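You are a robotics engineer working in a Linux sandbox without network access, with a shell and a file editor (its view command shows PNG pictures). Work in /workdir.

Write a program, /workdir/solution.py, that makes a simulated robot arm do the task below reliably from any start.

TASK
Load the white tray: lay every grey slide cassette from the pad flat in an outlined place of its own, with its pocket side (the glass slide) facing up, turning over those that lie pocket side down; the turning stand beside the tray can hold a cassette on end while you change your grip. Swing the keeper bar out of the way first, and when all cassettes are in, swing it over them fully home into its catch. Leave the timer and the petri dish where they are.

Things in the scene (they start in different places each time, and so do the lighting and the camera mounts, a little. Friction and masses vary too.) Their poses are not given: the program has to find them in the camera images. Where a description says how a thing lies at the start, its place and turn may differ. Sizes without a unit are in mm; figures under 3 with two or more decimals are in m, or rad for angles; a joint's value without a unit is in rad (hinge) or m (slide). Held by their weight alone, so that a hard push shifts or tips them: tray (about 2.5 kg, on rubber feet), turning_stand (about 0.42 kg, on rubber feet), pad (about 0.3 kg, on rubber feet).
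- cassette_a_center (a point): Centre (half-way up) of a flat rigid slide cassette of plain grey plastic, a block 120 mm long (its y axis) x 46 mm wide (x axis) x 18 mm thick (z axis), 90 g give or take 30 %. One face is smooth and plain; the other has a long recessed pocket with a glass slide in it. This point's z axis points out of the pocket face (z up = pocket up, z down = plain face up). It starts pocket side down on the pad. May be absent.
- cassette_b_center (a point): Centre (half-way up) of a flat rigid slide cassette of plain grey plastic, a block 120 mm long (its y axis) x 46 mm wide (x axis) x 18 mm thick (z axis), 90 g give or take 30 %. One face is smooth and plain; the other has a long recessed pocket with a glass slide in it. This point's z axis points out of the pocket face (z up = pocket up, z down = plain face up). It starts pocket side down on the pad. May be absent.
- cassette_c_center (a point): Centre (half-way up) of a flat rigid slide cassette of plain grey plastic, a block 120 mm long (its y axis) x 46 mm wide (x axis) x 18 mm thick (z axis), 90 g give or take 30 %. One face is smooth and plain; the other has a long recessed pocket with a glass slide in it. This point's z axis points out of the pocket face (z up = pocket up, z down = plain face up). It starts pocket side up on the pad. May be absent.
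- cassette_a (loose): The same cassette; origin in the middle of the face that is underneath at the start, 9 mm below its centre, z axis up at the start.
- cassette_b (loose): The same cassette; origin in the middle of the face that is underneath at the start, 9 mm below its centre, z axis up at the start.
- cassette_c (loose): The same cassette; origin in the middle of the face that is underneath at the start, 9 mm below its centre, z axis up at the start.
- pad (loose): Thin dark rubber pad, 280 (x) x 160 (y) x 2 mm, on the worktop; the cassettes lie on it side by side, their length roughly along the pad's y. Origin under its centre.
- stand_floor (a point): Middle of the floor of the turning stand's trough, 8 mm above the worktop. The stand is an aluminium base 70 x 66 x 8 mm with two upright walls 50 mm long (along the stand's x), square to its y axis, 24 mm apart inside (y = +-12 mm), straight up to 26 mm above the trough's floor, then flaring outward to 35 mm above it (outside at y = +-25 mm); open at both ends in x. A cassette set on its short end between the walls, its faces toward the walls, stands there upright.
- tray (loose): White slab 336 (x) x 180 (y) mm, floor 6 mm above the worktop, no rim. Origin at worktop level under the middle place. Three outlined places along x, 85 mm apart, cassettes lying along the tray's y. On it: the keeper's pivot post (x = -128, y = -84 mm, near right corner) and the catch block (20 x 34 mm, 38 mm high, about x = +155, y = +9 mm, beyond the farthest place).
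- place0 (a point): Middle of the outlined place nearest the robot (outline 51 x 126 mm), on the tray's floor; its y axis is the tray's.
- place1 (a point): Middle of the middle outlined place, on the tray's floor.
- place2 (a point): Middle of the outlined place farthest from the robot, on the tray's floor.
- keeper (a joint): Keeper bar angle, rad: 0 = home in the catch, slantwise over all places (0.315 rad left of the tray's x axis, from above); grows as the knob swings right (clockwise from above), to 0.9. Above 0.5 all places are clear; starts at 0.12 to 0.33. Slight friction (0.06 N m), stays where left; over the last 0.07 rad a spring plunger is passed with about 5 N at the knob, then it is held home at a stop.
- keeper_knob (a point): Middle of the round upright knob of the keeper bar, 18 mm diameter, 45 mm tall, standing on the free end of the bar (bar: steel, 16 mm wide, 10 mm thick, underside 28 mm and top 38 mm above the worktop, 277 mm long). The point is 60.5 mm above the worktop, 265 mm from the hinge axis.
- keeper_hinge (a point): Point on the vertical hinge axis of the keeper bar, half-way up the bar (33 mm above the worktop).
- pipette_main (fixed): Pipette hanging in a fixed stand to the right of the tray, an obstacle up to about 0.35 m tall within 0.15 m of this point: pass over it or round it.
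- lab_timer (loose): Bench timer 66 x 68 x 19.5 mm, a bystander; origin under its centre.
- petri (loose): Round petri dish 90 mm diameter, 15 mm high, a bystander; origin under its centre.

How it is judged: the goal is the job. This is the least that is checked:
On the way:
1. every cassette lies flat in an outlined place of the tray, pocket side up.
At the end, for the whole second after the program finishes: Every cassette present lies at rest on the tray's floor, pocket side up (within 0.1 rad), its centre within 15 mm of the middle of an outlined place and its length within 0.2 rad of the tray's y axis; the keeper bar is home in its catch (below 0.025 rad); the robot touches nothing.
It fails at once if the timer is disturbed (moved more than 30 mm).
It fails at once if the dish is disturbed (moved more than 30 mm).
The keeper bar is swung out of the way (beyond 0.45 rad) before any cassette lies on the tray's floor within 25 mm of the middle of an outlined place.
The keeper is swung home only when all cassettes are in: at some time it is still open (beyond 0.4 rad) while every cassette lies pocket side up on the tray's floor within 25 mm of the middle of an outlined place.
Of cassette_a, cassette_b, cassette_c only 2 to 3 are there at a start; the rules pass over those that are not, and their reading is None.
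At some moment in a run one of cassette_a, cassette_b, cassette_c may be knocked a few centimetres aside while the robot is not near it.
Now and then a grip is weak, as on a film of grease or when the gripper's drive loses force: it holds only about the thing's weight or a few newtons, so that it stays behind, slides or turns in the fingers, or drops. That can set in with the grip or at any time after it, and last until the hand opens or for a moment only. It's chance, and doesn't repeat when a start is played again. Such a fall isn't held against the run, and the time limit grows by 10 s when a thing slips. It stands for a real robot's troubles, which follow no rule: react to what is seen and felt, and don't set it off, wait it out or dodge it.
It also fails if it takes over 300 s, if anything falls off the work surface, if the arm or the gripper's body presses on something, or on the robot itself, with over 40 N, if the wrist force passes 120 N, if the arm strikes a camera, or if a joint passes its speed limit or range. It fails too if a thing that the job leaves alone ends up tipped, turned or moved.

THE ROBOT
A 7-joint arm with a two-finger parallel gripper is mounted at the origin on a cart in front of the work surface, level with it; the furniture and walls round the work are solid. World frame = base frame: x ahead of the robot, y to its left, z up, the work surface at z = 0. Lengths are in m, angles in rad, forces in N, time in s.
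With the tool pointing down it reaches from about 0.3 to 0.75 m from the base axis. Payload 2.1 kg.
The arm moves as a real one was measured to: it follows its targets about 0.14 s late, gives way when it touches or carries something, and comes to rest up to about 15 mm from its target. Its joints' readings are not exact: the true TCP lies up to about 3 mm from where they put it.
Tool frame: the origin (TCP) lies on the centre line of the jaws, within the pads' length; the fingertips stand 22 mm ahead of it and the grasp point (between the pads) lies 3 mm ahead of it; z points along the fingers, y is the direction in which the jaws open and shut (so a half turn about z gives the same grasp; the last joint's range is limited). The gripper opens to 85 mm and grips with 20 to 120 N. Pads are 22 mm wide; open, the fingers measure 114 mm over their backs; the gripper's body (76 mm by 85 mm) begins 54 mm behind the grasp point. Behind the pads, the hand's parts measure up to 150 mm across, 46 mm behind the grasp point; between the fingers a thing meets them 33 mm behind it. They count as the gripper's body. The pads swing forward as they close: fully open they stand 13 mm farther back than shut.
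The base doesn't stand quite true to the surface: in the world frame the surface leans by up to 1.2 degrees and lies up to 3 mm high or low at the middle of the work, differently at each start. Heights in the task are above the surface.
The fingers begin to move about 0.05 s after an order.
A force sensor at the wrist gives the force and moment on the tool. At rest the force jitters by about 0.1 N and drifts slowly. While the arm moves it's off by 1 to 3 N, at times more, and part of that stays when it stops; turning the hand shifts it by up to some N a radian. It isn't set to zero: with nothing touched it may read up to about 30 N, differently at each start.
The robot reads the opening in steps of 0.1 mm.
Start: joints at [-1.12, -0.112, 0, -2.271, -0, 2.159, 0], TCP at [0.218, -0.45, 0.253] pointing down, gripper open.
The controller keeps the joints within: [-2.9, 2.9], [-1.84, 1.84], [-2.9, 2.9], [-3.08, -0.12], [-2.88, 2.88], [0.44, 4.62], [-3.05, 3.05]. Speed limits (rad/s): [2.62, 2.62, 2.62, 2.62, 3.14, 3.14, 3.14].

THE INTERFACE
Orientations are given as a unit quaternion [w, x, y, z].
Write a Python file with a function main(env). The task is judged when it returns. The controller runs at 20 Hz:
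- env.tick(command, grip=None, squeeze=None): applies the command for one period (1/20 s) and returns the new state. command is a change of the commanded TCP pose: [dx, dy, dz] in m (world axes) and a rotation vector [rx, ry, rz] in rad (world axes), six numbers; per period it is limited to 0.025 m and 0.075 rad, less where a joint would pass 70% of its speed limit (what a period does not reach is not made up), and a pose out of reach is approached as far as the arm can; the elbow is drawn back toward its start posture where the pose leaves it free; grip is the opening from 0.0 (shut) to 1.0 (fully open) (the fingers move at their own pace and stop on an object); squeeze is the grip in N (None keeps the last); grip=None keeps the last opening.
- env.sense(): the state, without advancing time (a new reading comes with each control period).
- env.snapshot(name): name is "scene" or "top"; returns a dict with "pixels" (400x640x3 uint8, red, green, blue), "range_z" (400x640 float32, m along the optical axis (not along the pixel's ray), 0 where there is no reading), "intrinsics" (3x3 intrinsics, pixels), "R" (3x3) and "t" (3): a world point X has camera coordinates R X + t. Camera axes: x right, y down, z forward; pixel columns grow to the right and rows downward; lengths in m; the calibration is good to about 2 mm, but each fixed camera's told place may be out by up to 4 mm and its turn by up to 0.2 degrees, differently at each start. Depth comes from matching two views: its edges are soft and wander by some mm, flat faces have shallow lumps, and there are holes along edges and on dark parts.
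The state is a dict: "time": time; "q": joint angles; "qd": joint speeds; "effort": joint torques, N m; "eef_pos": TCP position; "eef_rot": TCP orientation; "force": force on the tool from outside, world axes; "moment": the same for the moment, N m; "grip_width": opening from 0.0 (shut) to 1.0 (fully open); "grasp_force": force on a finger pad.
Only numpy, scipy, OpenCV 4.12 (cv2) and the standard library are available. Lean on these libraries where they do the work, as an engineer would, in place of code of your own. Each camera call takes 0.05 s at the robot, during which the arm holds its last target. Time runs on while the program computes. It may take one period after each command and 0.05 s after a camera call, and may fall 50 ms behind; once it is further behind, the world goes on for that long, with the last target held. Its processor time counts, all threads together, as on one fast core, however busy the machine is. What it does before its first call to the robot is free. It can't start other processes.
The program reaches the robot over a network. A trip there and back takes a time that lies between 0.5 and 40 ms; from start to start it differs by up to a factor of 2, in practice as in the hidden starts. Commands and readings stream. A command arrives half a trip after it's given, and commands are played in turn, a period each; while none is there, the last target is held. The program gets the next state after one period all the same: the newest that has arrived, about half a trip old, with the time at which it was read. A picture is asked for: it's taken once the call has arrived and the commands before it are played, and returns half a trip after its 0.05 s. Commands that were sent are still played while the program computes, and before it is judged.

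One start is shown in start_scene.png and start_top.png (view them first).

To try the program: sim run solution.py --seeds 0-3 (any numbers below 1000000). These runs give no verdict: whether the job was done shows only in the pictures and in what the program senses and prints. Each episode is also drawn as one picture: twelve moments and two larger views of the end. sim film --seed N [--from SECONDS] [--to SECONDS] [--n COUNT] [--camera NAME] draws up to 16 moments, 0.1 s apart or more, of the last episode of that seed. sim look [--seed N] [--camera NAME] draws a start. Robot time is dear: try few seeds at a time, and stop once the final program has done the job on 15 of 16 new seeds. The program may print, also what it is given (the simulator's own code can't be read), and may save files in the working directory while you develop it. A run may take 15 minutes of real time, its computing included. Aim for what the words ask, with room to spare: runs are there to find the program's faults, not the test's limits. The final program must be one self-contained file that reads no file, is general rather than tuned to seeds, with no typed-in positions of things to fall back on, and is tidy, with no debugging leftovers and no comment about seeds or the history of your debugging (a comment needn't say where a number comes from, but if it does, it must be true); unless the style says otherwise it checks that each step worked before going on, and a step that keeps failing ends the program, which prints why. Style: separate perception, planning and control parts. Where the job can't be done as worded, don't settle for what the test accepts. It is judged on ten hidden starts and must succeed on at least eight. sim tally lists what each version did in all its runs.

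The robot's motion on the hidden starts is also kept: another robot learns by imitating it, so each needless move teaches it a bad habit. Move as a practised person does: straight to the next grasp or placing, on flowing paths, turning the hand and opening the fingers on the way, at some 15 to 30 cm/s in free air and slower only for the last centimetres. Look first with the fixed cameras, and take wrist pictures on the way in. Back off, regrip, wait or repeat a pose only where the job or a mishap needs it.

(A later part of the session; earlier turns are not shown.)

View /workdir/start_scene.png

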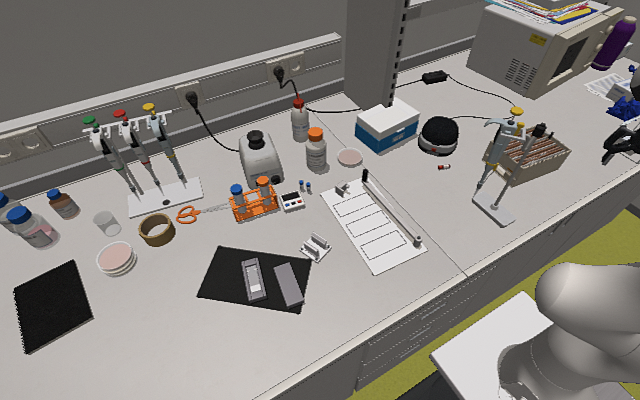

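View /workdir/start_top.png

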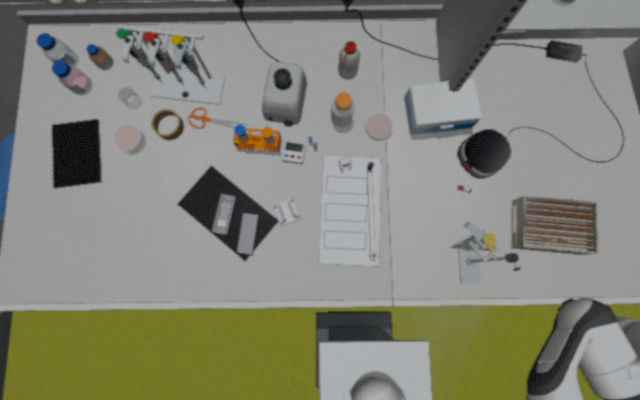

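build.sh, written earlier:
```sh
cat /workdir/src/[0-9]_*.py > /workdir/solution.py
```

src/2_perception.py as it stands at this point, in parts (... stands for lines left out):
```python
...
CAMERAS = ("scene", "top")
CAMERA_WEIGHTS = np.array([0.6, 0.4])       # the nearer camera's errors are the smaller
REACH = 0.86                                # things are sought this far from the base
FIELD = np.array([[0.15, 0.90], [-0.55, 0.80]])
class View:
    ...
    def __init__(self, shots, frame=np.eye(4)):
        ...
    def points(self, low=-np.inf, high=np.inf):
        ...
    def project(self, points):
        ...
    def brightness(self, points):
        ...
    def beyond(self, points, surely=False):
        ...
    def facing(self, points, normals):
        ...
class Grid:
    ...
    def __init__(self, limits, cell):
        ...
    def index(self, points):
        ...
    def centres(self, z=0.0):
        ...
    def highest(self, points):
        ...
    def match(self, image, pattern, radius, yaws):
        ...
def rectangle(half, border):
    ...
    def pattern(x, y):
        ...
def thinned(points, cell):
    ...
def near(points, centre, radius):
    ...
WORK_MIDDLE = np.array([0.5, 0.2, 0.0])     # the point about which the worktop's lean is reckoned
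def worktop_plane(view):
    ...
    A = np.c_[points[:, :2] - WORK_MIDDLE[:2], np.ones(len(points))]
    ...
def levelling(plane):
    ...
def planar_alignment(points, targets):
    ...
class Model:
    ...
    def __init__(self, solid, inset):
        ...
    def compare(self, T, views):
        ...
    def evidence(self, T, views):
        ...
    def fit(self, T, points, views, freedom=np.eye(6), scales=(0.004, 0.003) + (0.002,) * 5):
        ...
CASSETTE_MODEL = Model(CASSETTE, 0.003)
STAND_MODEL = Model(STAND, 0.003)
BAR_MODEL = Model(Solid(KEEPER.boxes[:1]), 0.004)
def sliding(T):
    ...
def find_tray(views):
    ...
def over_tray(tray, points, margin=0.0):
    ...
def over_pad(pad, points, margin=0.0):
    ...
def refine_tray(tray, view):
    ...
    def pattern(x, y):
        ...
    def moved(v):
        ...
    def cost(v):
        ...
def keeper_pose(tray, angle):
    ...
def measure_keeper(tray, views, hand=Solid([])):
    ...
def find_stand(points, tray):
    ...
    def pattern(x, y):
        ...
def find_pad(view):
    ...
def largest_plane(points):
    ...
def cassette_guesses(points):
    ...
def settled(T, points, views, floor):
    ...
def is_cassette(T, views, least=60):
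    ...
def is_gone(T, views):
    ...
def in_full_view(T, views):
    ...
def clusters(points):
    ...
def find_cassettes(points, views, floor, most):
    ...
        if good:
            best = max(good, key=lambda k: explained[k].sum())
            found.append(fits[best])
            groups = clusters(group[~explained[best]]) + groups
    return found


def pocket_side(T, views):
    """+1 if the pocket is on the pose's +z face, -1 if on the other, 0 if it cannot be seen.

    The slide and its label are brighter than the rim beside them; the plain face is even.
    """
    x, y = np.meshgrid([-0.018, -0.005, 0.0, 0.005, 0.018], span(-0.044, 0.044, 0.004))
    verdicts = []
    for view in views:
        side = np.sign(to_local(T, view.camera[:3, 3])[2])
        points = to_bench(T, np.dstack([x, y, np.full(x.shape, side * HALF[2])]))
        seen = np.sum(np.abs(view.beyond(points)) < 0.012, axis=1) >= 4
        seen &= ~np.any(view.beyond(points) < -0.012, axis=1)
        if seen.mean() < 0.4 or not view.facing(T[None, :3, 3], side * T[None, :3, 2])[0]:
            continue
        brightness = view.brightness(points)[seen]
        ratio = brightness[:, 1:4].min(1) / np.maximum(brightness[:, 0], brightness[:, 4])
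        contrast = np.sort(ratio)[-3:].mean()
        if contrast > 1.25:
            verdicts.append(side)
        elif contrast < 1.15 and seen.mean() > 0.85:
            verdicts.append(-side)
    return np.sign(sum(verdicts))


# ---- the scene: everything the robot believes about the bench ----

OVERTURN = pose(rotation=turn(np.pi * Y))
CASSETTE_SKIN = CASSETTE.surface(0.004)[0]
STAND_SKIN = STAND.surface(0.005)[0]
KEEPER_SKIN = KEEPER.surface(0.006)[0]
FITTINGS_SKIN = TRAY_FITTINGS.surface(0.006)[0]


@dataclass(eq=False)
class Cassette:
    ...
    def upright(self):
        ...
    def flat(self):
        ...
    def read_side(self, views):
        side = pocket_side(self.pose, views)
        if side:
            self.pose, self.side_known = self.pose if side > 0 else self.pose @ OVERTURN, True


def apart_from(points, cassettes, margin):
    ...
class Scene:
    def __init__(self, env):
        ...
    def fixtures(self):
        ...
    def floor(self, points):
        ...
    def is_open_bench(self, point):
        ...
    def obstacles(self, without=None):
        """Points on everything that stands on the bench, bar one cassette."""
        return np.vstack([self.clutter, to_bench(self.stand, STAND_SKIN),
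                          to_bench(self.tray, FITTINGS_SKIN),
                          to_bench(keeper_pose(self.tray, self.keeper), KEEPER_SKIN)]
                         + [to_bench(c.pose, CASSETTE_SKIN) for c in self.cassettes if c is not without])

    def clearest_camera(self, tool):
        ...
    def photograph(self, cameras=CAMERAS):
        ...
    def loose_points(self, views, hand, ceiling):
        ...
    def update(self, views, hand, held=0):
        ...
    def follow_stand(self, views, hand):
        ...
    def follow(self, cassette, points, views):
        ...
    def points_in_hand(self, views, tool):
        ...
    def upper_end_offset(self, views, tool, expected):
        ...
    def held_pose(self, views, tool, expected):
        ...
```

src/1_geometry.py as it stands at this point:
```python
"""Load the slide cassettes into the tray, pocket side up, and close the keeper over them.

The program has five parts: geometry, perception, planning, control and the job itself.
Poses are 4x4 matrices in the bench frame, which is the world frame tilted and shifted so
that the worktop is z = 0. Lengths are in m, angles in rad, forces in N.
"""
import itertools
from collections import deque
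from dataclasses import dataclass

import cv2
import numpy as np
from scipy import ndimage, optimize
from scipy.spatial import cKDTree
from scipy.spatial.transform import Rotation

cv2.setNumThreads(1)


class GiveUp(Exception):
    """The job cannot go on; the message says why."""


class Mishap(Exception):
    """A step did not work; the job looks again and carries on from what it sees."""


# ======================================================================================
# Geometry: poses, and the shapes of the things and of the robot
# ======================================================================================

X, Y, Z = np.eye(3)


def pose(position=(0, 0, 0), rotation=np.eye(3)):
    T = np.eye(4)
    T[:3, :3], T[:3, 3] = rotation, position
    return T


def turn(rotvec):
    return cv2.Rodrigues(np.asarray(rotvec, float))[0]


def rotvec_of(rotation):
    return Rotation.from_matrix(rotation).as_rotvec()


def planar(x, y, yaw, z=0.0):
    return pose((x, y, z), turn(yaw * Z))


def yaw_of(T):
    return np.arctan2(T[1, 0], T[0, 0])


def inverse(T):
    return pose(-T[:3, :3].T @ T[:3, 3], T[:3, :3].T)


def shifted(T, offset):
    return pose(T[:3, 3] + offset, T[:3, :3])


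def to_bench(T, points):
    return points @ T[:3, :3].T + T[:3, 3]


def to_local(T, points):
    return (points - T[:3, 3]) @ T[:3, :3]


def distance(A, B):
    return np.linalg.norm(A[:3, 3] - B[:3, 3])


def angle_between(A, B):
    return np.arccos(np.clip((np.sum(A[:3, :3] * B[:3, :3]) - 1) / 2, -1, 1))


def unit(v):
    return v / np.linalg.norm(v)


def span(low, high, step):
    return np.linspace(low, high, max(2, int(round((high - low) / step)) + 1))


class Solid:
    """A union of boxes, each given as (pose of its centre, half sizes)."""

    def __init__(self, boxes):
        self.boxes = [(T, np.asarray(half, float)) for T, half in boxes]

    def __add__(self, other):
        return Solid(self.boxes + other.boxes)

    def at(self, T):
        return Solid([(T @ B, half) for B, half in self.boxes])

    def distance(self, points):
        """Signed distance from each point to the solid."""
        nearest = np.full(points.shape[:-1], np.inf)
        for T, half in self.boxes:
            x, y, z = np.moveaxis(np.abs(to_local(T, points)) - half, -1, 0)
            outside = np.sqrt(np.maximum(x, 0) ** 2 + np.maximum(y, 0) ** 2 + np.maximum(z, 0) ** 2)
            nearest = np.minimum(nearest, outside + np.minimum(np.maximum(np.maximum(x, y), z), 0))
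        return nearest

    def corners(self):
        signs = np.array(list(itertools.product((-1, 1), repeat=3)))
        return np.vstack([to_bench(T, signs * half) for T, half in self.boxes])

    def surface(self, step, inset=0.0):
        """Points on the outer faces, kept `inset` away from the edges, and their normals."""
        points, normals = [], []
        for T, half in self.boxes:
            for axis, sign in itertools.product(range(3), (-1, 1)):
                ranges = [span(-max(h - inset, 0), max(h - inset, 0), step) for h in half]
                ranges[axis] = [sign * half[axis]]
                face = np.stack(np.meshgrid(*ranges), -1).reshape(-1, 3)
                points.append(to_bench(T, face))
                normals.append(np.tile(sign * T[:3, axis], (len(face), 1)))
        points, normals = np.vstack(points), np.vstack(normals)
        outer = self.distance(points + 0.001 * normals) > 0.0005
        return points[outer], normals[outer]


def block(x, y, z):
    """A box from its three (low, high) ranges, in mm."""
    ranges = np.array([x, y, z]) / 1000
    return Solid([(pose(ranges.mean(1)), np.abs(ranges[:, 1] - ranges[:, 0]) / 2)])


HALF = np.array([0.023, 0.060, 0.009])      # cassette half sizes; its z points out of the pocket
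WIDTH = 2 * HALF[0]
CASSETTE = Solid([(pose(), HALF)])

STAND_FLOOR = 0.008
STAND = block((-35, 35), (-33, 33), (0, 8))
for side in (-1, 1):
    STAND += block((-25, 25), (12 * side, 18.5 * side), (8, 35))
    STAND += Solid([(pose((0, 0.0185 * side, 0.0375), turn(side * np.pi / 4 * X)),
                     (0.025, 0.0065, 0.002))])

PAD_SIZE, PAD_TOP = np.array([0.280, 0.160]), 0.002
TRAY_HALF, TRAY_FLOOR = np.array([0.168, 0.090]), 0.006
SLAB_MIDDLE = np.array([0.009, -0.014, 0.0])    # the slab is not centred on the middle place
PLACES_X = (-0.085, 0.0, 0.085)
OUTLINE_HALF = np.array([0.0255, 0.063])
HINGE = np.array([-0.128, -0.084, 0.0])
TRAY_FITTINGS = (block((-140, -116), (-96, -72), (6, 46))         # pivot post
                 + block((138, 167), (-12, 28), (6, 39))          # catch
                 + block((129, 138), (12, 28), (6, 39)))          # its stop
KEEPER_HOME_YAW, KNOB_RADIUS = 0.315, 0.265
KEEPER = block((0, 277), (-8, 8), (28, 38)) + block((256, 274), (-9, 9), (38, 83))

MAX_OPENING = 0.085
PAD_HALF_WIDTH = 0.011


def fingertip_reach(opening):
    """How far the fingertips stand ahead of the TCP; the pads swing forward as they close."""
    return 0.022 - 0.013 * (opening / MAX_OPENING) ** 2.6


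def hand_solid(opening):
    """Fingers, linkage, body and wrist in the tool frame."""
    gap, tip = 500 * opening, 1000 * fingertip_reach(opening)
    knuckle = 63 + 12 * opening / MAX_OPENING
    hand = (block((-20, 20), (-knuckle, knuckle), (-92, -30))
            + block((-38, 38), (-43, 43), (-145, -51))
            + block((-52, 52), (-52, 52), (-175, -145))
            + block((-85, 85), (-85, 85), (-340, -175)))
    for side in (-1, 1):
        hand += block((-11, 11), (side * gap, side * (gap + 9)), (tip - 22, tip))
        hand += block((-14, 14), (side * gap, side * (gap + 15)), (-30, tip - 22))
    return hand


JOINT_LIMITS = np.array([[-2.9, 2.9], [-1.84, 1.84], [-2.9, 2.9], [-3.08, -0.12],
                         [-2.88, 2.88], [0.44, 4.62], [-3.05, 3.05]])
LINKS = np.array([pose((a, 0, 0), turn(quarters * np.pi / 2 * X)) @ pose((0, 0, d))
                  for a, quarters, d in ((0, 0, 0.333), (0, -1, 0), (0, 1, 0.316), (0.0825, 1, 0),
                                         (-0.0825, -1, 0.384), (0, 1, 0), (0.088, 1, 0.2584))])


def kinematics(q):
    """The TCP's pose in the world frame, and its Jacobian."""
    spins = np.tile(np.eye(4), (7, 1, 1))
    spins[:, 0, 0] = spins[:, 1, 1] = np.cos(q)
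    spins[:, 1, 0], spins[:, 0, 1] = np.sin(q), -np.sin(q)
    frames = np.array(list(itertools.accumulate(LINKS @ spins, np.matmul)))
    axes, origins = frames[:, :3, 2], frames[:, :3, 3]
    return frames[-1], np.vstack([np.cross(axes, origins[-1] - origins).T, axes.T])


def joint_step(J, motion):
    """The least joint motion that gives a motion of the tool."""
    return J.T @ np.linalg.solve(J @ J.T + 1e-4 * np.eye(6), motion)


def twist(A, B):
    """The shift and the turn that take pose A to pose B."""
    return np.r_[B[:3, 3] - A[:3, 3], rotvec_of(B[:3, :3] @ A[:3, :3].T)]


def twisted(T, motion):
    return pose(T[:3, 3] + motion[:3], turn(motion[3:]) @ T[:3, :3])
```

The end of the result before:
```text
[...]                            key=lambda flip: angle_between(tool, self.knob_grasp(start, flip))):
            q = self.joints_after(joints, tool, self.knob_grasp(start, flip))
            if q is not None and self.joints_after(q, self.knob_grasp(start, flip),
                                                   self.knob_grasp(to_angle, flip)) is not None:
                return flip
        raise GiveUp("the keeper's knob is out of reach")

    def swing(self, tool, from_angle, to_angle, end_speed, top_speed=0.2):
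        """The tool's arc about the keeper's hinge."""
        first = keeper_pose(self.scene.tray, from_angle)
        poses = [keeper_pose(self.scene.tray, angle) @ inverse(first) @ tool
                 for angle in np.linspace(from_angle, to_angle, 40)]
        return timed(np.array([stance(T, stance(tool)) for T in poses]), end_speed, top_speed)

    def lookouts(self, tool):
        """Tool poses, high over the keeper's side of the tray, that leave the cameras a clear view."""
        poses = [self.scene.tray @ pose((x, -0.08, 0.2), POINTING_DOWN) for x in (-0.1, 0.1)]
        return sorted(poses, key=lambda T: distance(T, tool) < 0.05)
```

```bash
cd /workdir && sed -n 170,365p src/2_perception.py; cat dev/t4.py; cat dev/t5.py; cat dev/mk.py; cat dev/replay.py; cat dev/tr.py
```

```text
        probes = np.vstack([np.zeros(3), 1e-5 * np.eye(3)])[:, None]
        for scale in scales:
            local = to_local(T, points)
            local = local[np.abs(self.solid.distance(local)) < 3 * scale]
            if len(local) < 20:
                break
            d = self.solid.distance(local + probes)
            error, direction = d[0], (d[1:] - d[0]).T / 1e-5
            weight = 1 / (1 + (error / scale) ** 2)
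            missing = self.compare(T, views)[1]
            if len(missing):
                pull = local[cKDTree(local).query(missing)[1]] - missing
                length = np.linalg.norm(pull, axis=1) + 1e-9
                local, error = np.vstack([local, missing]), np.r_[error, length]
                direction = np.vstack([direction, pull / length[:, None]])
                weight = np.r_[weight, 1 / (1 + (length / (4 * scale)) ** 2)]
            J = np.c_[direction, np.cross(local, direction)] @ freedom
            H = J.T @ (J * weight[:, None]) + freedom.T @ damping @ freedom
            step = freedom @ np.linalg.solve(H, J.T @ (weight * error))
            T = T @ pose(step[:3], turn(step[3:]))
        return T


CASSETTE_MODEL = Model(CASSETTE, 0.003)
STAND_MODEL = Model(STAND, 0.003)
BAR_MODEL = Model(Solid(KEEPER.boxes[:1]), 0.004)


def sliding(T):
    """The motions of a thing that rests on a level surface, in its own frame."""
    x, y, z = T[:3, :3]
    return np.array([np.r_[x, 0, 0, 0], np.r_[y, 0, 0, 0], np.r_[0, 0, 0, z]]).T


# ---- tray, keeper, stand and pad ----

def find_tray(views):
    """The tray's rough pose, from its raised floor."""
    grid = Grid(FIELD, 0.005)
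    floor = np.vstack([view.points(-0.01, 0.012) for view in views])
    count, total = np.zeros(grid.shape), np.zeros(grid.shape)
    np.add.at(count, grid.index(floor), 1)
    np.add.at(total, grid.index(floor), floor[:, 2])
    height = total / np.maximum(count, 1)
    raised = np.clip(1.5 - np.abs(height - TRAY_FLOOR) / 0.002, -1, 1) * (count > 0)
    slab = grid.match(raised, rectangle(TRAY_HALF, 0.015), 0.21, span(-0.6, 0.6, 0.05))
    return slab @ pose(-SLAB_MIDDLE)


def over_tray(tray, points, margin=0.0):
    return np.all(np.abs(to_local(tray, points) - SLAB_MIDDLE)[..., :2] < TRAY_HALF + margin, -1)


def over_pad(pad, points, margin=0.0):
    return np.all(np.abs(to_local(pad, points)[..., :2]) < PAD_SIZE / 2 + margin, -1)


def refine_tray(tray, view):
    """Fit the three dark outlines in one picture."""
    a, b = OUTLINE_HALF
    grid = Grid(np.array([[-0.15, 0.15], [-0.105, 0.105]]), 0.002)
    picture = view.brightness(to_bench(tray, grid.centres(TRAY_FLOOR)))
    lines = cv2.morphologyEx(np.log(picture + 5), cv2.MORPH_BLACKHAT, np.ones((5, 5)))
    lines = cv2.GaussianBlur(np.minimum(lines, 0.3), (0, 0), 0.8)

    def pattern(x, y):
        off = np.abs(np.maximum(np.abs(x - PLACES_X[2] * (x > PLACES_X[2] / 2)) - a, y - b))
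        return np.interp(off, [0, 0.004, 0.007, 0.009], [1, -0.2, -0.3, 0])

    rough = grid.match(lines, pattern, 0.135, span(-0.12, 0.12, 0.02))
    outline = [(x + s * a, y, 0) for x in PLACES_X for s in (-1, 1) for y in span(-b, b, 0.004)]
    outline += [(x + d, s * b, 0) for x in PLACES_X for s in (-1, 1) for d in span(-a, a, 0.004)]
    outline = np.array(outline)

    def moved(v):
        return rough @ planar(v[0] / 1000, v[1] / 1000, v[2] / 100)

    def cost(v):
        cells = (to_bench(moved(v), outline)[:, :2] - grid.origin) / grid.cell
        return -ndimage.map_coordinates(lines, cells.T, order=1).mean()

    best = optimize.minimize(cost, np.zeros(3), method="Nelder-Mead", options={
        "initial_simplex": np.vstack([np.zeros(3), np.eye(3)]), "xatol": 0.1, "fatol": 1})
    if -best.fun < 2.5 * lines.mean():
        raise GiveUp("the tray's outlined places were not found")
    return tray @ moved(best.x)


def keeper_pose(tray, angle):
    return tray @ planar(*HINGE[:2], KEEPER_HOME_YAW - angle)


def measure_keeper(tray, views, hand=Solid([])):
    """The keeper's angle, from its bar; None if the bar is hidden."""
    points = np.vstack([view.points(0.032, 0.043) for view in views])
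    points = points[hand.distance(points) > 0.01]
    x, y, _ = to_local(keeper_pose(tray, 0), points).T
    radius, angle = np.hypot(x, y), -np.arctan2(y, x)
    swept = (radius > 0.06) & (radius < 0.24) & (angle > -0.1) & (angle < 1.0)
    points, radius, angle = points[swept], radius[swept], angle[swept]
    on_bar = np.abs(angle - span(-0.05, 0.95, 0.01)[:, None]) * radius < 0.009
    on_bar = on_bar[on_bar.sum(1).argmax()]
    if on_bar.sum() < 40 or np.ptp(radius[on_bar]) < 0.13:
        return None
    rough = keeper_pose(tray, np.median(angle[on_bar]))
    fitted = BAR_MODEL.fit(rough, points, views, np.eye(6)[:, [5]], (0.003, 0.002, 0.002))
    return KEEPER_HOME_YAW - yaw_of(inverse(tray) @ fitted)


def find_stand(points, tray):
    """The turning stand's rough pose, from its two walls."""
    grid = Grid(FIELD, 0.004)
    height = grid.highest(points)
    wall = np.clip((height - 0.025) / 0.008, -1, 1)
    wall[over_tray(tray, grid.centres(), 0.01)] = -1
    wall[ndimage.maximum_filter(height, 15) > 0.06] = 0

    def pattern(x, y):
        walls = (x < 0.025) & (np.abs(y - 0.019) < 0.006)
        return np.where(walls, 1.0, -0.3 * ((x < 0.036) & (y < 0.036)))

    return grid.match(wall, pattern, 0.052, span(-1.5, 1.5, 0.15))


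def find_pad(view):
    """The pose of the dark pad."""
    grid = Grid(FIELD, 0.006)
    cells = grid.centres(PAD_TOP)
    brightness = view.brightness(cells)
    dark = np.where(brightness < 0.4 * np.median(brightness), 1.0, -0.3)
    dark[~(np.abs(view.beyond(cells)) < 0.01) | (np.linalg.norm(cells, axis=2) > REACH)] = 0
    return grid.match(dark, rectangle(PAD_SIZE / 2, 0.015), 0.18, span(-1.5, 1.5, 0.12))


# ---- cassettes ----

def largest_plane(points):
    """The pose of the plane that holds most of the points (z is its upward normal), and those."""
    a, b, c = points[np.random.default_rng(0).integers(len(points), size=(3, 80))]
    normals = np.cross(b - a, c - a)
    normals /= np.linalg.norm(normals, axis=1, keepdims=True) + 1e-12
    normals[np.linalg.norm(normals, axis=1) < 0.5] = Z
    on_plane = np.abs(points @ normals.T - np.sum(a * normals, 1)) < 0.003
    face = points[on_plane[:, on_plane.sum(0).argmax()]]
    axes = np.linalg.eigh(np.cov(face.T))[1]
    normal = axes[:, 0] * np.copysign(1, axes[2, 0])
    return pose(face.mean(0), np.c_[np.cross(axes[:, 2], normal), axes[:, 2], normal]), face


def cassette_guesses(points):
    """Poses that put a broad or a narrow face of a cassette on the points' largest plane,
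    and one that stands it on end under their top."""
    plane, face = largest_plane(points)
    local = to_local(plane, face)
    grid = Grid(np.c_[local.min(0)[:2] - 0.02, local.max(0)[:2] + 0.02], 0.003)
    covered = np.zeros(grid.shape, np.uint8)
    covered[grid.index(local)] = 1
    covered = 2.0 * cv2.morphologyEx(covered, cv2.MORPH_CLOSE, np.ones((3, 3))) - 1
    yaws = span(-np.pi / 2, np.pi / 2, 0.1)
    broad = plane @ grid.match(covered, rectangle(HALF[:2], 0.004), 0.07, yaws)
    narrow = plane @ grid.match(covered, rectangle(HALF[[2, 1]], 0.004), 0.07, yaws)
    sides = (-1, 1) if plane[2, 2] < 0.7 else (-1,)
    guesses = [broad @ pose(side * HALF[2] * Z) for side in sides]
    guesses += [narrow @ pose(side * HALF[0] * Z, turn(np.pi / 2 * Y)) for side in sides]
    top = points[points[:, 2] > 2 * HALF[1] - 0.008]
    if len(top) > 10:
        x, y = np.linalg.eigh(np.cov(top[:, :2].T))[1][:, 1]
        guesses.append(planar(*top.mean(0)[:2], np.arctan2(y, x), np.median(top[:, 2]) - HALF[1])
                       @ pose(rotation=turn(np.pi / 2 * X)))
    return guesses


def settled(T, points, views, floor):
    """Fit a cassette: as resting squarely on the floor, unless leaning fits clearly better."""
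    free = CASSETTE_MODEL.fit(T, points, views, scales=(0.004, 0.003, 0.002, 0.002))
    axis = np.abs(free[2, :3]).argmax()
    up = free[:3, axis] * np.sign(free[2, axis])
    height = floor(free[:3, 3]) + HALF[axis]
    if up[2] < np.cos(0.3) or abs(free[2, 3] - height) > 0.009:
        return free
    level = pose((*free[:2, 3], height), turn(unit(np.cross(up, Z) + 1e-12) * np.arccos(min(up[2], 1)))
                 @ free[:3, :3])
    level = CASSETTE_MODEL.fit(level, points, views, sliding(level), (0.003, 0.002, 0.002, 0.002))
    # Points may lie as far inside the block as its pocket is deep.
    on_level, on_free = (np.sum(np.abs(CASSETTE.at(F).distance(points) + 0.002) < 0.006)
                         for F in (level, free))
    return level if on_level > 0.88 * on_free else free


def is_cassette(T, views, least=60):
    confirmed, missing = CASSETTE_MODEL.evidence(T, views)
    return confirmed >= least and missing < 0.07 * confirmed


def is_gone(T, views):
    confirmed, missing = CASSETTE_MODEL.evidence(T, views)
from replay import *
import glob,re
x, y = np.meshgrid([-0.019, -0.005, 0.0, 0.005, 0.019], span(-0.044, 0.044, 0.004)); tiles=[]; R={1:[],-1:[]}
for f in sorted(glob.glob('data/r_*.pkl')):
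    LOG,SH=load(f); sc=Scene(Env(SH)); pl=Planner(sc,np.zeros(7))
    for k,(n,st,s) in enumerate(SH):
        V=View([s],sc.frames[n]); pts=V.points(.012,.035)
        cand=[(c.pose,int(round(c.pose[2,2]))) for c in sc.cassettes if k<5]+[(T,1) for T in pl.places() if 'z-1' not in '' ]
        for T,truth in cand:
            if sum(CASSETTE_MODEL.evidence(T,[V]))<70: continue
            T=CASSETTE_MODEL.fit(T,pts,[V],sliding(T))
            if not is_cassette(T,[V]): continue
            side=np.sign(T[2,2]); P=to_bench(T,np.dstack([x,y,np.full(x.shape,side*.009)])); b=V.beyond(P)
            seen=(np.sum(np.abs(b)<.012,1)>=4)&~np.any(b<-.012,1)
            if seen.mean()<.85: continue
            B=V.brightness(P)[seen]; ratio=B[:,1:4].min(1)/np.maximum(B[:,0],B[:,4]); c=np.sort(ratio)[-3:].mean()
            loc=to_local(T,near(pts,T[:3,3],.07)); h=loc[:,2]*side; mid=(abs(loc[:,0])<.008)&(abs(loc[:,1])<.03)
            rim=(abs(loc[:,0])<.02)&(abs(loc[:,1])<.056)&((abs(loc[:,0])>.016)|(abs(loc[:,1])>.046))
            d=(np.median(h[rim])-np.median(h[mid]))*1e3; R[truth].append((c,d,9-np.median(h[mid])*1e3,n=='top'))
            if truth==1 and c<1.3:
                print(f,n,round(st['time'],2),round(c,2),round(d,1)); g=Grid(np.array([[-.04,.04],[-.08,.08]]),.0005); im=V.brightness(to_bench(T,g.centres(.009))).astype('u1'); cv2.putText(im,'%s %.1f %.2f'%(f[9:14],st['time'],c),(0,12),0,.45,0); tiles.append(im)
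for k in R:
    a=np.array(R[k])
    for top in(0,1): print(k,top,(a[:,3]==top).sum(),np.percentile(a[a[:,3]==top,:3],[0,5,50,95,100],axis=0).T)
while len(tiles)%5: tiles.append(0*tiles[0])
cv2.imwrite('pics/a.png',np.vstack([np.hstack(tiles[i:i+5]) for i in range(0,min(len(tiles),40),5)]))
from replay import *
import glob,re
for f in sorted(glob.glob('data/r_*.pkl')):
    LOG,SH=load(f); sc=Scene(Env(SH)); o=[]
    for k in(0,2):
        V=View([SH[k][2],SH[k+1][2]],sc.frames[SH[k][0]]); F=STAND_MODEL.fit(sc.stand,V.points(.005),[V],sliding(sc.stand)); 
        p=to_local(sc.stand,V.points(.034,.05)); p=p[(abs(p[:,0])<.03)&(abs(p[:,1])<.035)]
        o.append((round(to_local(sc.stand,F[:3,3])[1]*1e3,1),round((p[p[:,1]>0,1].mean()+p[p[:,1]<0,1].mean())*500,1),round(yaw_of(inverse(sc.stand)@F),2)))
    T=np.array([l[0]['time'] for l in LOG]); r=[]
    for n,st,s in SH[4:]:
        k=np.searchsorted(T,st['time']-.02)-1; pre=LOG[k][0]; tool=sc.from_world@kinematics(pre['q'])[0]; p=to_local(sc.stand,tool[:3,3])
        if np.hypot(*p[:2])>.04 or p[2]<.12 or pre['grasp_force']<5 or n!='top': continue
        V=[View([s],sc.frames[n])]; g=grasp_from(-Z,Y,np.pi/4,.008,.002); c=max([tool@inverse(g@F) for F in(np.eye(4),HALF_TURN)],key=lambda c:abs(c[2,1])); sc.cassettes=[]
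        off=sc.upper_end_offset(V,tool,c)*(c[:3,2]@sc.stand[:3,1])
        zs=np.array([to_local(sc.stand,to_bench(l[4],l[0]['eef_pos'])) for l in LOG[k:k+30] if l[0]['grasp_force']>5]); i=np.argmax(zs[:,2]<.1085)
        r.append('off %.1f entry %.1f %s'%(off*1e3,zs[i,1]*1e3-14.5,'ok' if zs[i:i+9,2].min()<.1 else 'JAM'))
    print(f[7:14],np.array(o).ravel(),r[:4])
# builds dev/traced.py = solution + logging wrapper
import sys
src=open('/workdir/solution.py').read()
inject=open(sys.argv[1]).read() if len(sys.argv)>1 else ''
open('/workdir/dev/traced.py','w').write(src+'''
import pickle,time,traceback
np.set_printoptions(precision=1,suppress=True,linewidth=200)
LOG=[];SH=[];EV=[];JOB=[None]
class Wrap:
    def __init__(s,e): s.e=e; s.hook=None
    def sense(s): return s.e.sense()
    def snapshot(s,n):
        r=s.e.snapshot(n); SH.append((n,s.e.sense(),r)); return r
    def tick(s,c,g=None,q=None):
        if HOOK: c,g,q=HOOK(c,g,q)
        st=s.e.tick(c,g,q); a=JOB[0].arm
        LOG.append((st,np.array(c),g,a.target.copy(),a.from_world)); return st
HOOK=None
_print=print
def print(*a): _print(*a); EV.append(' '.join(map(str,a)))
def fp(T): return '%s ypr z=%s y=%s'%(T[:3,3]*1e3,np.array2string(T[:3,2],precision=2),np.array2string(T[:3,1],precision=2))
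def trace(cls,name,fmt=None):
    f=getattr(cls,name)
    def g(self,*a,**k):
        t0=JOB[0].arm.time if JOB[0] else 0
        r=f(self,*a,**k)
        if JOB[0]: EV.append('  %.2f-%.2f %s %s'%(t0,JOB[0].arm.time,name,fmt(self,a,r) if fmt else ''))
        return r
    setattr(cls,name,g)
def sc(s): return 'k=%.3f st=%s %.0f '%(s.keeper,s.stand[:2,3]*1e3,np.degrees(yaw_of(s.stand)))+' | '.join('%s %.0f z%.2f%s%s'%(c.pose[:3,3]*1e3,np.degrees(yaw_of(c.pose)),c.pose[2,2],'' if c.side_known else '?',('' if c.seen else 'u')+('' if c.sure else '~')) for c in s.cassettes)
trace(Scene,'update',lambda s,a,r:'km=%s '%np.round(measure_keeper(s.tray,a[0],a[1]) or 9,3)+sc(s))
trace(Arm,'descend',lambda s,a,r:'h=%.1f off=%s'%(r*1e3,(s.pose-a[0])[:2,3]*1e3))
trace(Arm,'crank',lambda s,a,r:r)
trace(Planner,'next_transfer',lambda s,a,r:r and '%s open %.0f g=%s from %s'%(r.destination,r.opening*1e3,r.grasp.tool[:3,3]*1e3,r.cassette.pose[:3,3]*1e3))
def hp(s,a,r):
    v,tool,ex=a[:3]; pts=s.points_in_hand(v,tool)
    T=CASSETTE_MODEL.fit(ex,pts,v,np.eye(6)[:,:3],(.004,.003,.003))
    return '%s ev=%s d=%s'%('same' if r is ex else r if r is None else (twist(ex,r)*1e3),CASSETTE_MODEL.evidence(T,v),to_local(ex,T[:3,3])*1e3)
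trace(Scene,'held_pose',hp)
trace(Scene,'upper_end_offset',lambda s,a,r:'%.1f'%(r*1e3))
trace(Job,'put_down')
_init=Job.__init__
def init(s,env):
    _init(s,env); JOB[0]=s; print('  start %.2f'%s.arm.time,sc(s.scene),'tray',s.scene.tray[:2,3]*1e3,'%.1f'%np.degrees(yaw_of(s.scene.tray)))
Job.__init__=init
'''+inject+'''
_main=main
def main(env):
    try: _main(Wrap(env))
    except Exception: print(traceback.format_exc())
    finally:
        name='/workdir/data/r_%.5f.pkl'%SH[0][2]['t'][0]; print(name)
        open(name[:-4]+'.txt','w').write(chr(10).join(EV)+chr(10)); _print([e for e in EV if 'update' in e][-1]); _print('held',' '.join(e[e.index(' d=')+3:] for e in EV if 'held_pose' in e),'end',[e.split()[-1] for e in EV if 'upper_end' in e]); _print('h',' '.join(e.split('h=')[1].split()[0] for e in EV if ' descend' in e))
        import os; os.makedirs(name[:-4],exist_ok=True)
        for k,(n,st,r) in enumerate(SH[:60]): pickle.dump(r,open(name[:-4]+'/%d.pkl'%k,'wb'))
        pickle.dump((LOG,[(n,st,name[:-4]+'/%d.pkl'%k) for k,(n,st,r) in enumerate(SH[:60])]),open(name,'wb'))
''')
import sys,pickle,zlib; sys.path.insert(0,'/workdir')
from solution import *
np.set_printoptions(precision=2,suppress=True,linewidth=200)
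def load(f):
    LOG,SH=pickle.load(open(f,'rb'))
    out=[]
    for n,st,s in SH:
        if isinstance(s,str):
            s=pickle.load(open(s,'rb'))
        out.append((n,st,s))
    return LOG,out
class Env:
    def __init__(s,SH): s.SH=SH; s.k=0
    def sense(s): return s.SH[0][1]
    def snapshot(s,n): s.k+=1; return s.SH[s.k-1][2]
def at(SH,sc,*ts):
    L=[min(SH,key=lambda x:abs(x[1]['time']-t)) for t in ts]; st=L[-1][1]
    return [View([s],sc.frames[n]) for n,_,s in L], sc.from_world@kinematics(st['q'])[0], st['grip_width']*.085
from replay import *
for f,a,b in [(sys.argv[i],float(sys.argv[i+1]),float(sys.argv[i+2])) for i in range(1,len(sys.argv),3)]:
    LOG,SH=load(f); sc=Scene(Env(SH)); L=[l for l in LOG if a<=l[0]['time']<=b]; F0=np.mean([l[0]['force'] for l in L[:3]],0); M0=L[0][0]['moment']; print(f)
    for l in L:
        s=l[0]; p=to_local(sc.stand,to_bench(l[4],s['eef_pos'])); t=to_local(sc.stand,l[3][:3,3])
        print('%.2f'%s['time'],(p*1e3).round(1),(t*1e3).round(1),((s['force']-F0)@sc.stand[:3,:3]).round(1),((s['moment']-M0)@sc.stand[:3,:3]).round(2),round(s['grip_width']*85,1),round(s['grasp_force']))
```

```bash
cd /workdir && export OMP_NUM_THREADS=1 OPENBLAS_NUM_THREADS=1 && cat > dev/pp.py <<'E'
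def patch(fn,*pairs):
    s=open('/workdir/src/'+fn).read()
    for a,b in pairs:
        assert s.count(a)==1,(s.count(a),a)
        s=s.replace(a,b)
    open('/workdir/src/'+fn,'w').write(s)
def between(fn,a,b):
    s=open('/workdir/src/'+fn).read(); i=s.index(a); return s[i:s.index(b,i)]
E
cat > /tmp/p.py <<'E'
import sys; sys.path.insert(0,'/workdir/dev')
from pp import *
old=between('2_perception.py','def pocket_side','# ---- the scene: everything')
patch('2_perception.py',(old,'''def pocket_cues(face, view):
    """For a cassette's face, given as a pose on it with z outward: the share of it that is in
    sight, how much brighter its middle is than its rim, and how much deeper."""
    x, y = np.meshgrid([-0.018, -0.005, 0.0, 0.005, 0.018], span(-0.052, 0.052, 0.004))
    points = to_bench(face, np.dstack([x, y, 0 * x]))
    beyond = view.beyond(points)
    read = np.abs(beyond) < 0.012
    seen = (read.sum(1) >= 4) & ~np.any(beyond < -0.012, axis=1)
    if seen.mean() < 0.4:
        return 0.0, 0.0, 0.0
    brightness = view.brightness(points)[seen & (np.abs(y[:, 0]) < 0.046)]
    ratio = brightness[:, 1:4].min(1) / np.maximum(brightness[:, 0], brightness[:, 4])
    read &= seen[:, None]
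    middle = read & (np.abs(x) < 0.01) & (np.abs(y) < 0.03)
    rim = read & ((np.abs(x) > 0.01) | (np.abs(y) > 0.046))
    if middle.sum() < 12:
        return 0.0, 0.0, 0.0
    squareness = unit(view.camera[:3, 3] - face[:3, 3]) @ face[:3, 2]
    depth = (np.median(beyond[middle]) - np.median(beyond[rim])) * squareness
    return seen.mean(), np.sort(ratio)[-3:].mean(), depth


def pocket_side(T, views):
    """+1 if the pocket is on the pose's +z face, -1 if on the other, 0 if it cannot be told.

    The slide and its label lie deeper and look brighter than the rim; the plain face is even.
    """
    verdicts = []
    for view in views:
        side = np.sign(to_local(T, view.camera[:3, 3])[2])
        face = (T if side > 0 else T @ OVERTURN) @ pose(HALF[2] * Z)
        if not view.facing(face[None, :3, 3], face[None, :3, 2])[0]:
            continue
        in_sight, contrast, depth = pocket_cues(face, view)
        if contrast > 1.2 or depth > 0.002:
            verdicts.append(side)
        elif in_sight > 0.85 and contrast < 1.15 and depth < 0.0012:
            verdicts.append(-side)
    return np.sign(sum(verdicts))


'''),
('OVERTURN = pose(rotation=turn(np.pi * Y))\nCASSETTE_SKIN','CASSETTE_SKIN'),
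('''        side = pocket_side(self.pose, views)
        if side:
            self.pose, self.side_known = self.pose if side > 0 else self.pose @ OVERTURN, True
''','''        """Turn the pose's z towards the pocket; a surprise only calls for a better look."""
        side = pocket_side(self.pose, views)
        if side < 0 and self.side_known:
            self.side_known = False
        elif side:
            self.pose, self.side_known = self.pose if side > 0 else self.pose @ OVERTURN, True
'''))
patch('1_geometry.py',('CASSETTE = Solid([(pose(), HALF)])\n','CASSETTE = Solid([(pose(), HALF)])\nOVERTURN = pose(rotation=turn(np.pi * Y))\n'))
E
python3 /tmp/p.py && sh dev/build.sh && cat > dev/t6.py <<'E'
from replay import *
import glob,re
R={1:[],-1:[]}
for f in sorted(glob.glob('data/r_*.pkl')):
    LOG,SH=load(f); sc=Scene(Env(SH)); pl=Planner(sc,np.zeros(7))
    for k,(n,st,s) in enumerate(SH):
        V=View([s],sc.frames[n]); pts=V.points(.012,.035)
        cand=[(c.pose,int(round(c.pose[2,2]))) for c in sc.cassettes if k<5]+[(T,1) for T in pl.places()]
        for T,truth in cand:
            if sum(CASSETTE_MODEL.evidence(T,[V]))<70: continue
            T=CASSETTE_MODEL.fit(T,pts,[V],sliding(T))
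            if not is_cassette(T,[V]): continue
            if T[2,2]<0: T=T@OVERTURN
            for d in [(0,0),(.003,0),(-.003,0),(0,.005)]:
                U=T@pose((*d,0))
                s_,c,dp=pocket_cues(U@pose(HALF[2]*Z),V)
                if s_: R[truth].append((s_,c,dp*1e3,pocket_side(U,[V]),n=='top',d==(0,0)))
for k in R:
    a=np.array(R[k])
    for top in(0,1):
      for ex in (1,0):
        m=(a[:,4]==top)&(a[:,5]==ex); print(k,top,ex,m.sum(),np.percentile(a[m,1:3],[0,5,50,95,100],axis=0).T.ravel(),[(a[m,3]==v).sum() for v in(-1,0,1)])
E
python3 dev/t6.py
```

```text
1 0 1 191 [ 0.69  1.35  1.72  2.36  2.72 -1.61  1.36  2.92  4.63  5.53] [np.int64(4), np.int64(2), np.int64(185)]
1 0 0 577 [ 0.58  1.06  1.66  2.52  2.74 -1.96  0.73  2.66  4.32  5.96] [np.int64(8), np.int64(38), np.int64(531)]
1 1 1 104 [ 0.91  1.22  1.42  1.81  2.   -1.19 -0.07  2.02  3.47  4.2 ] [np.int64(2), np.int64(2), np.int64(100)]
1 1 0 312 [ 0.79  1.1   1.35  1.75  1.99 -1.43 -0.56  1.6   3.26  4.12] [np.int64(17), np.int64(21), np.int64(274)]
-1 0 1 57 [ 0.97  0.97  0.99  1.    1.   -2.37 -1.93 -0.48  0.56  0.68] [np.int64(57), np.int64(0), np.int64(0)]
-1 0 0 171 [ 0.95  0.97  0.99  1.01  1.02 -2.91 -2.21 -0.81  0.38  0.91] [np.int64(171), np.int64(0), np.int64(0)]
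-1 1 1 38 [ 0.99  1.01  1.04  1.06  1.06 -3.47 -3.   -1.1   0.29  0.5 ] [np.int64(38), np.int64(0), np.int64(0)]
-1 1 0 114 [ 0.98  0.99  1.02  1.05  1.06 -5.44 -3.63 -1.49  0.21  1.02] [np.int64(114), np.int64(0), np.int64(0)]
```

```bash
cd /workdir && export OMP_NUM_THREADS=1 OPENBLAS_NUM_THREADS=1 && cat > dev/t7.py <<'E'
from replay import *
import glob,re
tiles=[]
for f in sorted(glob.glob('data/r_*.pkl')):
    LOG,SH=load(f); sc=Scene(Env(SH)); pl=Planner(sc,np.zeros(7))
    for k,(n,st,s) in enumerate(SH):
        V=View([s],sc.frames[n]); pts=V.points(.012,.035)
        cand=[(c.pose,int(round(c.pose[2,2]))) for c in sc.cassettes if k<5]+[(T,1) for T in pl.places()]
        for T,truth in cand:
            if truth<0 or sum(CASSETTE_MODEL.evidence(T,[V]))<70: continue
            T=CASSETTE_MODEL.fit(T,pts,[V],sliding(T))
            if not is_cassette(T,[V]): continue
            if T[2,2]<0: T=T@OVERTURN
            r=pocket_cues(T@pose(HALF[2]*Z),V)
            if r[0] and pocket_side(T,[V])<1:
                print(f,n,round(st['time'],2),r,pocket_side(T,[V])); g=Grid(np.array([[-.04,.04],[-.08,.08]]),.0005); im=V.brightness(to_bench(T,g.centres(.009))).astype('u1'); cv2.putText(im,'%s %.1f %s'%(f[9:14],st['time'],n),(0,12),0,.45,0); tiles.append(im)
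while len(tiles)%4: tiles.append(0*tiles[0])
cv2.imwrite('pics/a.png',np.vstack([np.hstack(tiles[i:i+4]) for i in range(0,min(len(tiles),40),4)]))
E
python3 dev/t7.py
```

View /workdir/pics/a.png

```text
data/r_0.45293.pkl scene 30.07 (np.float64(1.0), np.float32(0.69073987), np.float64(-0.00015980182325915575)) -1.0
data/r_0.45293.pkl scene 31.02 (np.float64(1.0), np.float32(0.9006579), np.float64(0.0011877530872445585)) -1.0
data/r_0.45838.pkl scene 25.93 (np.float64(1.0), np.float32(1.080098), np.float64(0.0010399978892914562)) -1.0
data/r_0.45838.pkl scene 50.71 (np.float64(1.0), np.float32(0.98020047), np.float64(-0.001614006379817689)) -1.0
data/r_0.45838.pkl top 53.98 (np.float64(1.0), np.float32(0.9354069), np.float64(-0.0011892568158174623)) -1.0
data/r_0.45838.pkl top 61.3 (np.float64(1.0), np.float32(0.9067618), np.float64(-0.0006156419595720272)) -1.0
data/r_0.45838.pkl scene 64.68 (np.float64(0.7777777777777778), np.float32(0.9913747), np.float64(-0.0006221716452723931)) 0
data/r_0.46358.pkl top 43.64 (np.float64(0.7407407407407407), np.float32(1.1587805), np.float64(0.001176027320114621)) 0
data/r_0.48056.pkl top 0.22 (np.float64(1.0), np.float32(1.1956514), np.float64(-8.31323207149415e-05)) 0
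data/r_0.48056.pkl scene 54.62 (np.float64(0.9259259259259259), np.float32(1.1686271), np.float64(0.0009298430089036316)) 0
```

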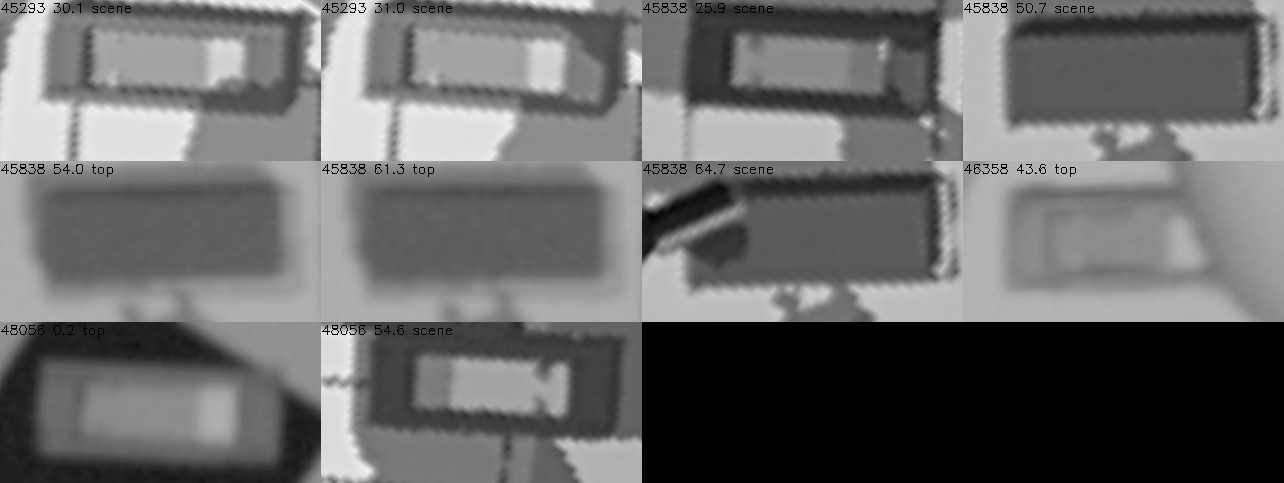

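```bash
cd /workdir && export OMP_NUM_THREADS=1 OPENBLAS_NUM_THREADS=1 && cat > /tmp/p.py <<'E'
import sys; sys.path.insert(0,'/workdir/dev')
from pp import *
patch('2_perception.py',
('np.meshgrid([-0.018, -0.005, 0.0, 0.005, 0.018], span(-0.052, 0.052, 0.004))','np.meshgrid(np.array([-19, -16, -12, -4, 0, 4, 12, 16, 19]) / 1000, span(-0.052, 0.052, 0.004))'),
('read.sum(1) >= 4','read.sum(1) >= 7'),
('''    ratio = brightness[:, 1:4].min(1) / np.maximum(brightness[:, 0], brightness[:, 4])
''','''    left, centre, right = brightness.reshape(-1, 3, 3).min(2).T
    ratio = centre / np.maximum(left, right)
'''),
('(np.abs(x) > 0.01) |','(np.abs(x) > 0.014) |'))
E
python3 /tmp/p.py && sh dev/build.sh && python3 dev/t6.py && python3 dev/t7.py
```

```text
1 0 1 190 [ 0.84  1.47  1.87  2.59  3.28 -1.12  1.38  2.87  4.22  5.86] [np.int64(3), np.int64(1), np.int64(186)]
1 0 0 568 [ 0.66  1.26  1.83  2.68  3.55 -1.23  0.9   2.55  4.    5.82] [np.int64(4), np.int64(11), np.int64(553)]
1 1 1 104 [ 1.    1.25  1.47  1.88  2.07 -0.88  0.14  1.99  3.37  4.31] [np.int64(2), np.int64(1), np.int64(101)]
1 1 0 312 [ 0.99  1.18  1.4   1.86  2.07 -1.55 -0.4   1.53  3.29  4.47] [np.int64(9), np.int64(7), np.int64(296)]
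-1 0 1 57 [ 0.99  0.99  1.    1.01  1.01 -2.63 -1.94 -0.57  0.37  0.61] [np.int64(57), np.int64(0), np.int64(0)]
-1 0 0 171 [ 0.99  1.    1.01  1.01  1.02 -2.94 -1.97 -0.62  0.44  0.88] [np.int64(171), np.int64(0), np.int64(0)]
-1 1 1 38 [ 1.01  1.03  1.07  1.09  1.1  -4.03 -2.7  -1.01  0.11  0.74] [np.int64(38), np.int64(0), np.int64(0)]
-1 1 0 114 [ 0.99  1.    1.04  1.08  1.09 -4.36 -3.19 -1.34  0.2   0.76] [np.int64(114), np.int64(0), np.int64(0)]
data/r_0.45293.pkl scene 30.07 (np.float64(1.0), np.float32(0.8361214), np.float64(0.0006415018745006544)) -1.0
data/r_0.45293.pkl scene 31.02 (np.float64(1.0), np.float32(1.001886), np.float64(0.0006342342349838922)) -1.0
data/r_0.45838.pkl scene 50.71 (np.float64(1.0), np.float32(1.0048047), np.float64(-0.0011238695246884069)) -1.0
data/r_0.45838.pkl top 53.98 (np.float64(1.0), np.float32(1.0095501), np.float64(-0.0003573833299927218)) -1.0
data/r_0.45838.pkl top 61.3 (np.float64(1.0), np.float32(0.9994623), np.float64(0.00023358193575356267)) -1.0
data/r_0.45838.pkl scene 64.68 (np.float64(0.7777777777777778), np.float32(1.0143275), np.float64(-0.0009867029520529182)) 0
data/r_0.46358.pkl top 43.64 (np.float64(0.7407407407407407), np.float32(1.1733292), np.float64(0.0012358835525656754)) 0
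```

```bash
cd /workdir && export OMP_NUM_THREADS=1 OPENBLAS_NUM_THREADS=1 && cat > /tmp/p.py <<'E'
import sys; sys.path.insert(0,'/workdir/dev')
from pp import *
patch('2_perception.py',
('''    brightness = view.brightness(points)[seen & (np.abs(y[:, 0]) < 0.046)]
    left, centre, right = brightness.reshape(-1, 3, 3).min(2).T
    ratio = centre / np.maximum(left, right)
''','''    rows = points[seen & (np.abs(y[:, 0]) < 0.046)]
    brightness = np.array([view.brightness(rows + error * face[:3, 0]) for error in (-0.005, 0, 0.005)])
    left, centre, right = brightness.reshape(3, -1, 3, 3).min(3).T
    contrast = np.sort(centre / np.maximum(left, right), axis=0)[-3:].mean(0).max()
'''),
('seen.mean(), np.sort(ratio)[-3:].mean(), depth','seen.mean(), contrast, depth'))
E
python3 /tmp/p.py && sh dev/build.sh && python3 dev/t6.py && python3 dev/t7.py
```

```bash
cd /workdir && export OMP_NUM_THREADS=1 OPENBLAS_NUM_THREADS=1 && grep -v update data/r_0.46092.txt | head -40; python3 dev/t5.py
```

```text
1 0 1 190 [ 1.03  1.81  2.42  3.33  3.68 -1.12  1.38  2.87  4.22  5.86] [np.int64(1), np.int64(1), np.int64(188)]
1 0 0 568 [ 1.02  1.64  2.24  3.03  3.87 -1.23  0.9   2.55  4.    5.82] [np.int64(3), np.int64(4), np.int64(561)]
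1 1 1 104 [ 1.02  1.28  1.47  1.88  2.07 -0.88  0.14  1.99  3.37  4.31] [np.int64(2), np.int64(1), np.int64(101)]
1 1 0 312 [ 1.01  1.3   1.47  1.92  2.07 -1.55 -0.4   1.53  3.29  4.47] [np.int64(6), np.int64(1), np.int64(305)]
-1 0 1 57 [ 1.01  1.01  1.01  1.02  1.03 -2.63 -1.94 -0.57  0.37  0.61] [np.int64(57), np.int64(0), np.int64(0)]
-1 0 0 171 [ 0.99  1.    1.01  1.02  1.03 -2.94 -1.97 -0.62  0.44  0.88] [np.int64(171), np.int64(0), np.int64(0)]
-1 1 1 38 [ 1.03  1.04  1.07  1.09  1.1  -4.03 -2.7  -1.01  0.11  0.74] [np.int64(38), np.int64(0), np.int64(0)]
-1 1 0 114 [ 1.03  1.03  1.06  1.08  1.09 -4.36 -3.19 -1.34  0.2   0.76] [np.int64(114), np.int64(0), np.int64(0)]
data/r_0.45838.pkl scene 50.71 (np.float64(1.0), np.float32(1.0278667), np.float64(-0.0011238695246884069)) -1.0
data/r_0.45838.pkl top 53.98 (np.float64(1.0), np.float32(1.015849), np.float64(-0.0003573833299927218)) -1.0
data/r_0.45838.pkl top 61.3 (np.float64(1.0), np.float32(1.0244994), np.float64(0.00023358193575356267)) -1.0
data/r_0.45838.pkl scene 64.68 (np.float64(0.7777777777777778), np.float32(1.0375855), np.float64(-0.0009867029520529182)) 0
data/r_0.46358.pkl top 43.64 (np.float64(0.7407407407407407), np.float32(1.1752752), np.float64(0.0012358835525656754)) 0
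```

```text
  start 0.48 k=0.278 st=[564.1 274.4] 18 [529.4 457.9  11. ] -99 z-1.00 | [478.2 388.8  11. ] -95 z-1.00 tray [537.8  60.7] 1.5
  4.49-5.29 descend h=1.3 off=[ 0.8 -1.4]
  5.64-6.69 crank False
  6.86-6.86 next_transfer stand open 66 g=[  0.   13.9 -14.5] from [478.2 388.8  11. ]
  9.88-10.57 descend h=1.3 off=[-1.1 -0.3]
  13.39-13.39 held_pose same ev=(13, 2) d=[-1.2 -1.5 -1. ]
  13.39-13.39 upper_end_offset 1.1
  13.39-14.24 descend h=24.6 off=[ 0.8 -0.4]
  14.64-15.39 descend h=24.8 off=[-0.7 -0.8]
  15.79-16.74 descend h=24.5 off=[-0.3  2.5]
  17.14-18.04 descend h=24.7 off=[-1.1 -4.3]
  18.44-19.29 descend h=25.0 off=[-2.4  4.4]
19.7 s: the cassette does not go into the stand
  19.81-19.81 held_pose same ev=(139, 6) d=[-2.4 -0.2  1.8]
  20.32-20.32 held_pose same ev=(15, 3) d=[-4.7  0.7 -0.9]
  20.32-20.32 upper_end_offset 0.2
  20.32-20.99 descend h=23.7 off=[-1.6 -0.9]
  21.39-22.44 descend h=-1.0 off=[-0.4 -0.8]
  25.36-25.36 next_transfer tray open 82 g=[ 0.  13.9 14.5] from [562.3 277.5  68. ]
  27.72-28.42 descend h=0.6 off=[-0.  1.]
  31.32-31.32 held_pose same ev=(143, 0) d=[-0.1  1.9 -3.7]
  31.32-32.17 descend h=-0.7 off=[ 0.4 -1.3]
  32.34-32.34 next_transfer stand open 66 g=[  0.   13.9 -14.5] from [614.7 470.4  11. ]
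  35.12-35.82 descend h=1.5 off=[-0.7 -0.4]
  38.58-38.58 held_pose same ev=(14, 3) d=[-0.4  0.6 -1.6]
  38.58-38.58 upper_end_offset 0.5
  38.58-39.53 descend h=22.3 off=[0.1 2.7]
  39.93-40.63 descend h=-2.4 off=[-0.8 -1.1]
  40.73-40.73 next_transfer tray open 82 g=[ 0.  13.9 14.5] from [561.9 277.4  68. ]
  42.79-43.54 descend h=0.8 off=[-1.5  0.1]
  46.46-46.46 held_pose same ev=(147, 1) d=[ 0.8 -0.7  1.4]
  46.46-47.46 descend h=-3.2 off=[ 1.7 -1.7]
  50.02-51.22 descend h=0.9 off=[-1.8  1.6]
  51.68-52.88 crank False
  52.88-54.03 crank False
Done: every cassette is in the tray and the keeper is home.
/workdir/data/r_0.46092.pkl
0.44656 [ 0.5   2.1  -0.   -0.6  -0.7  -0.02] ['off 3.5 entry -0.3 ok', 'off 0.5 entry -1.4 ok']
0.45293 [ 0.6   1.8  -0.01 -0.9  -1.4   0.  ] ['off -0.5 entry -0.8 ok']
0.45526 [ 0.3   1.8   0.02 -0.6  -0.5  -0.03] ['off -4.1 entry 3.0 ok']
0.45533 [ 0.7  2.1 -0.  -1.1 -1.7 -0. ] ['off 0.5 entry 0.2 ok', 'off 2.2 entry -0.3 ok']
0.45633 [ 0.3   1.3   0.02 -0.6  -1.4   0.01] ['off -1.4 entry 0.1 ok']
0.45645 [ 0.7   1.6  -0.02 -0.9  -1.8   0.  ] []
0.45838 [-0.2   1.   -0.03 -0.5   1.2  -0.05] ['off 4.4 entry -3.6 JAM', 'off 2.5 entry -2.9 ok', 'off 3.4 entry -3.9 ok', 'off 3.5 entry -4.0 JAM']
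0.46092 [ 0.2   1.1   0.02 -0.2  -0.4   0.06] ['off -1.7 entry -1.0 JAM', 'off -0.7 entry -0.3 JAM', 'off -1.7 entry 2.2 JAM']
0.46358 [ 1.1  2.   0.  -0.6 -1.  -0. ] ['off 0.6 entry -1.7 ok']
0.46827 [ 0.5   1.   -0.01 -1.5  -1.8  -0.03] ['off 3.0 entry -0.1 ok']
0.48056 [-1.7  -0.3   0.06 -1.8  -2.2  -0.01] ['off 1.4 entry -1.4 ok', 'off 0.2 entry -0.1 ok']
0.48400 [ 0.3   1.7  -0.   -0.6   0.2   0.01] ['off 2.7 entry 1.0 ok']
0.48763 [ 0.6   2.1   0.   -0.6  -0.9  -0.03] ['off -5.1 entry 0.2 JAM']
```

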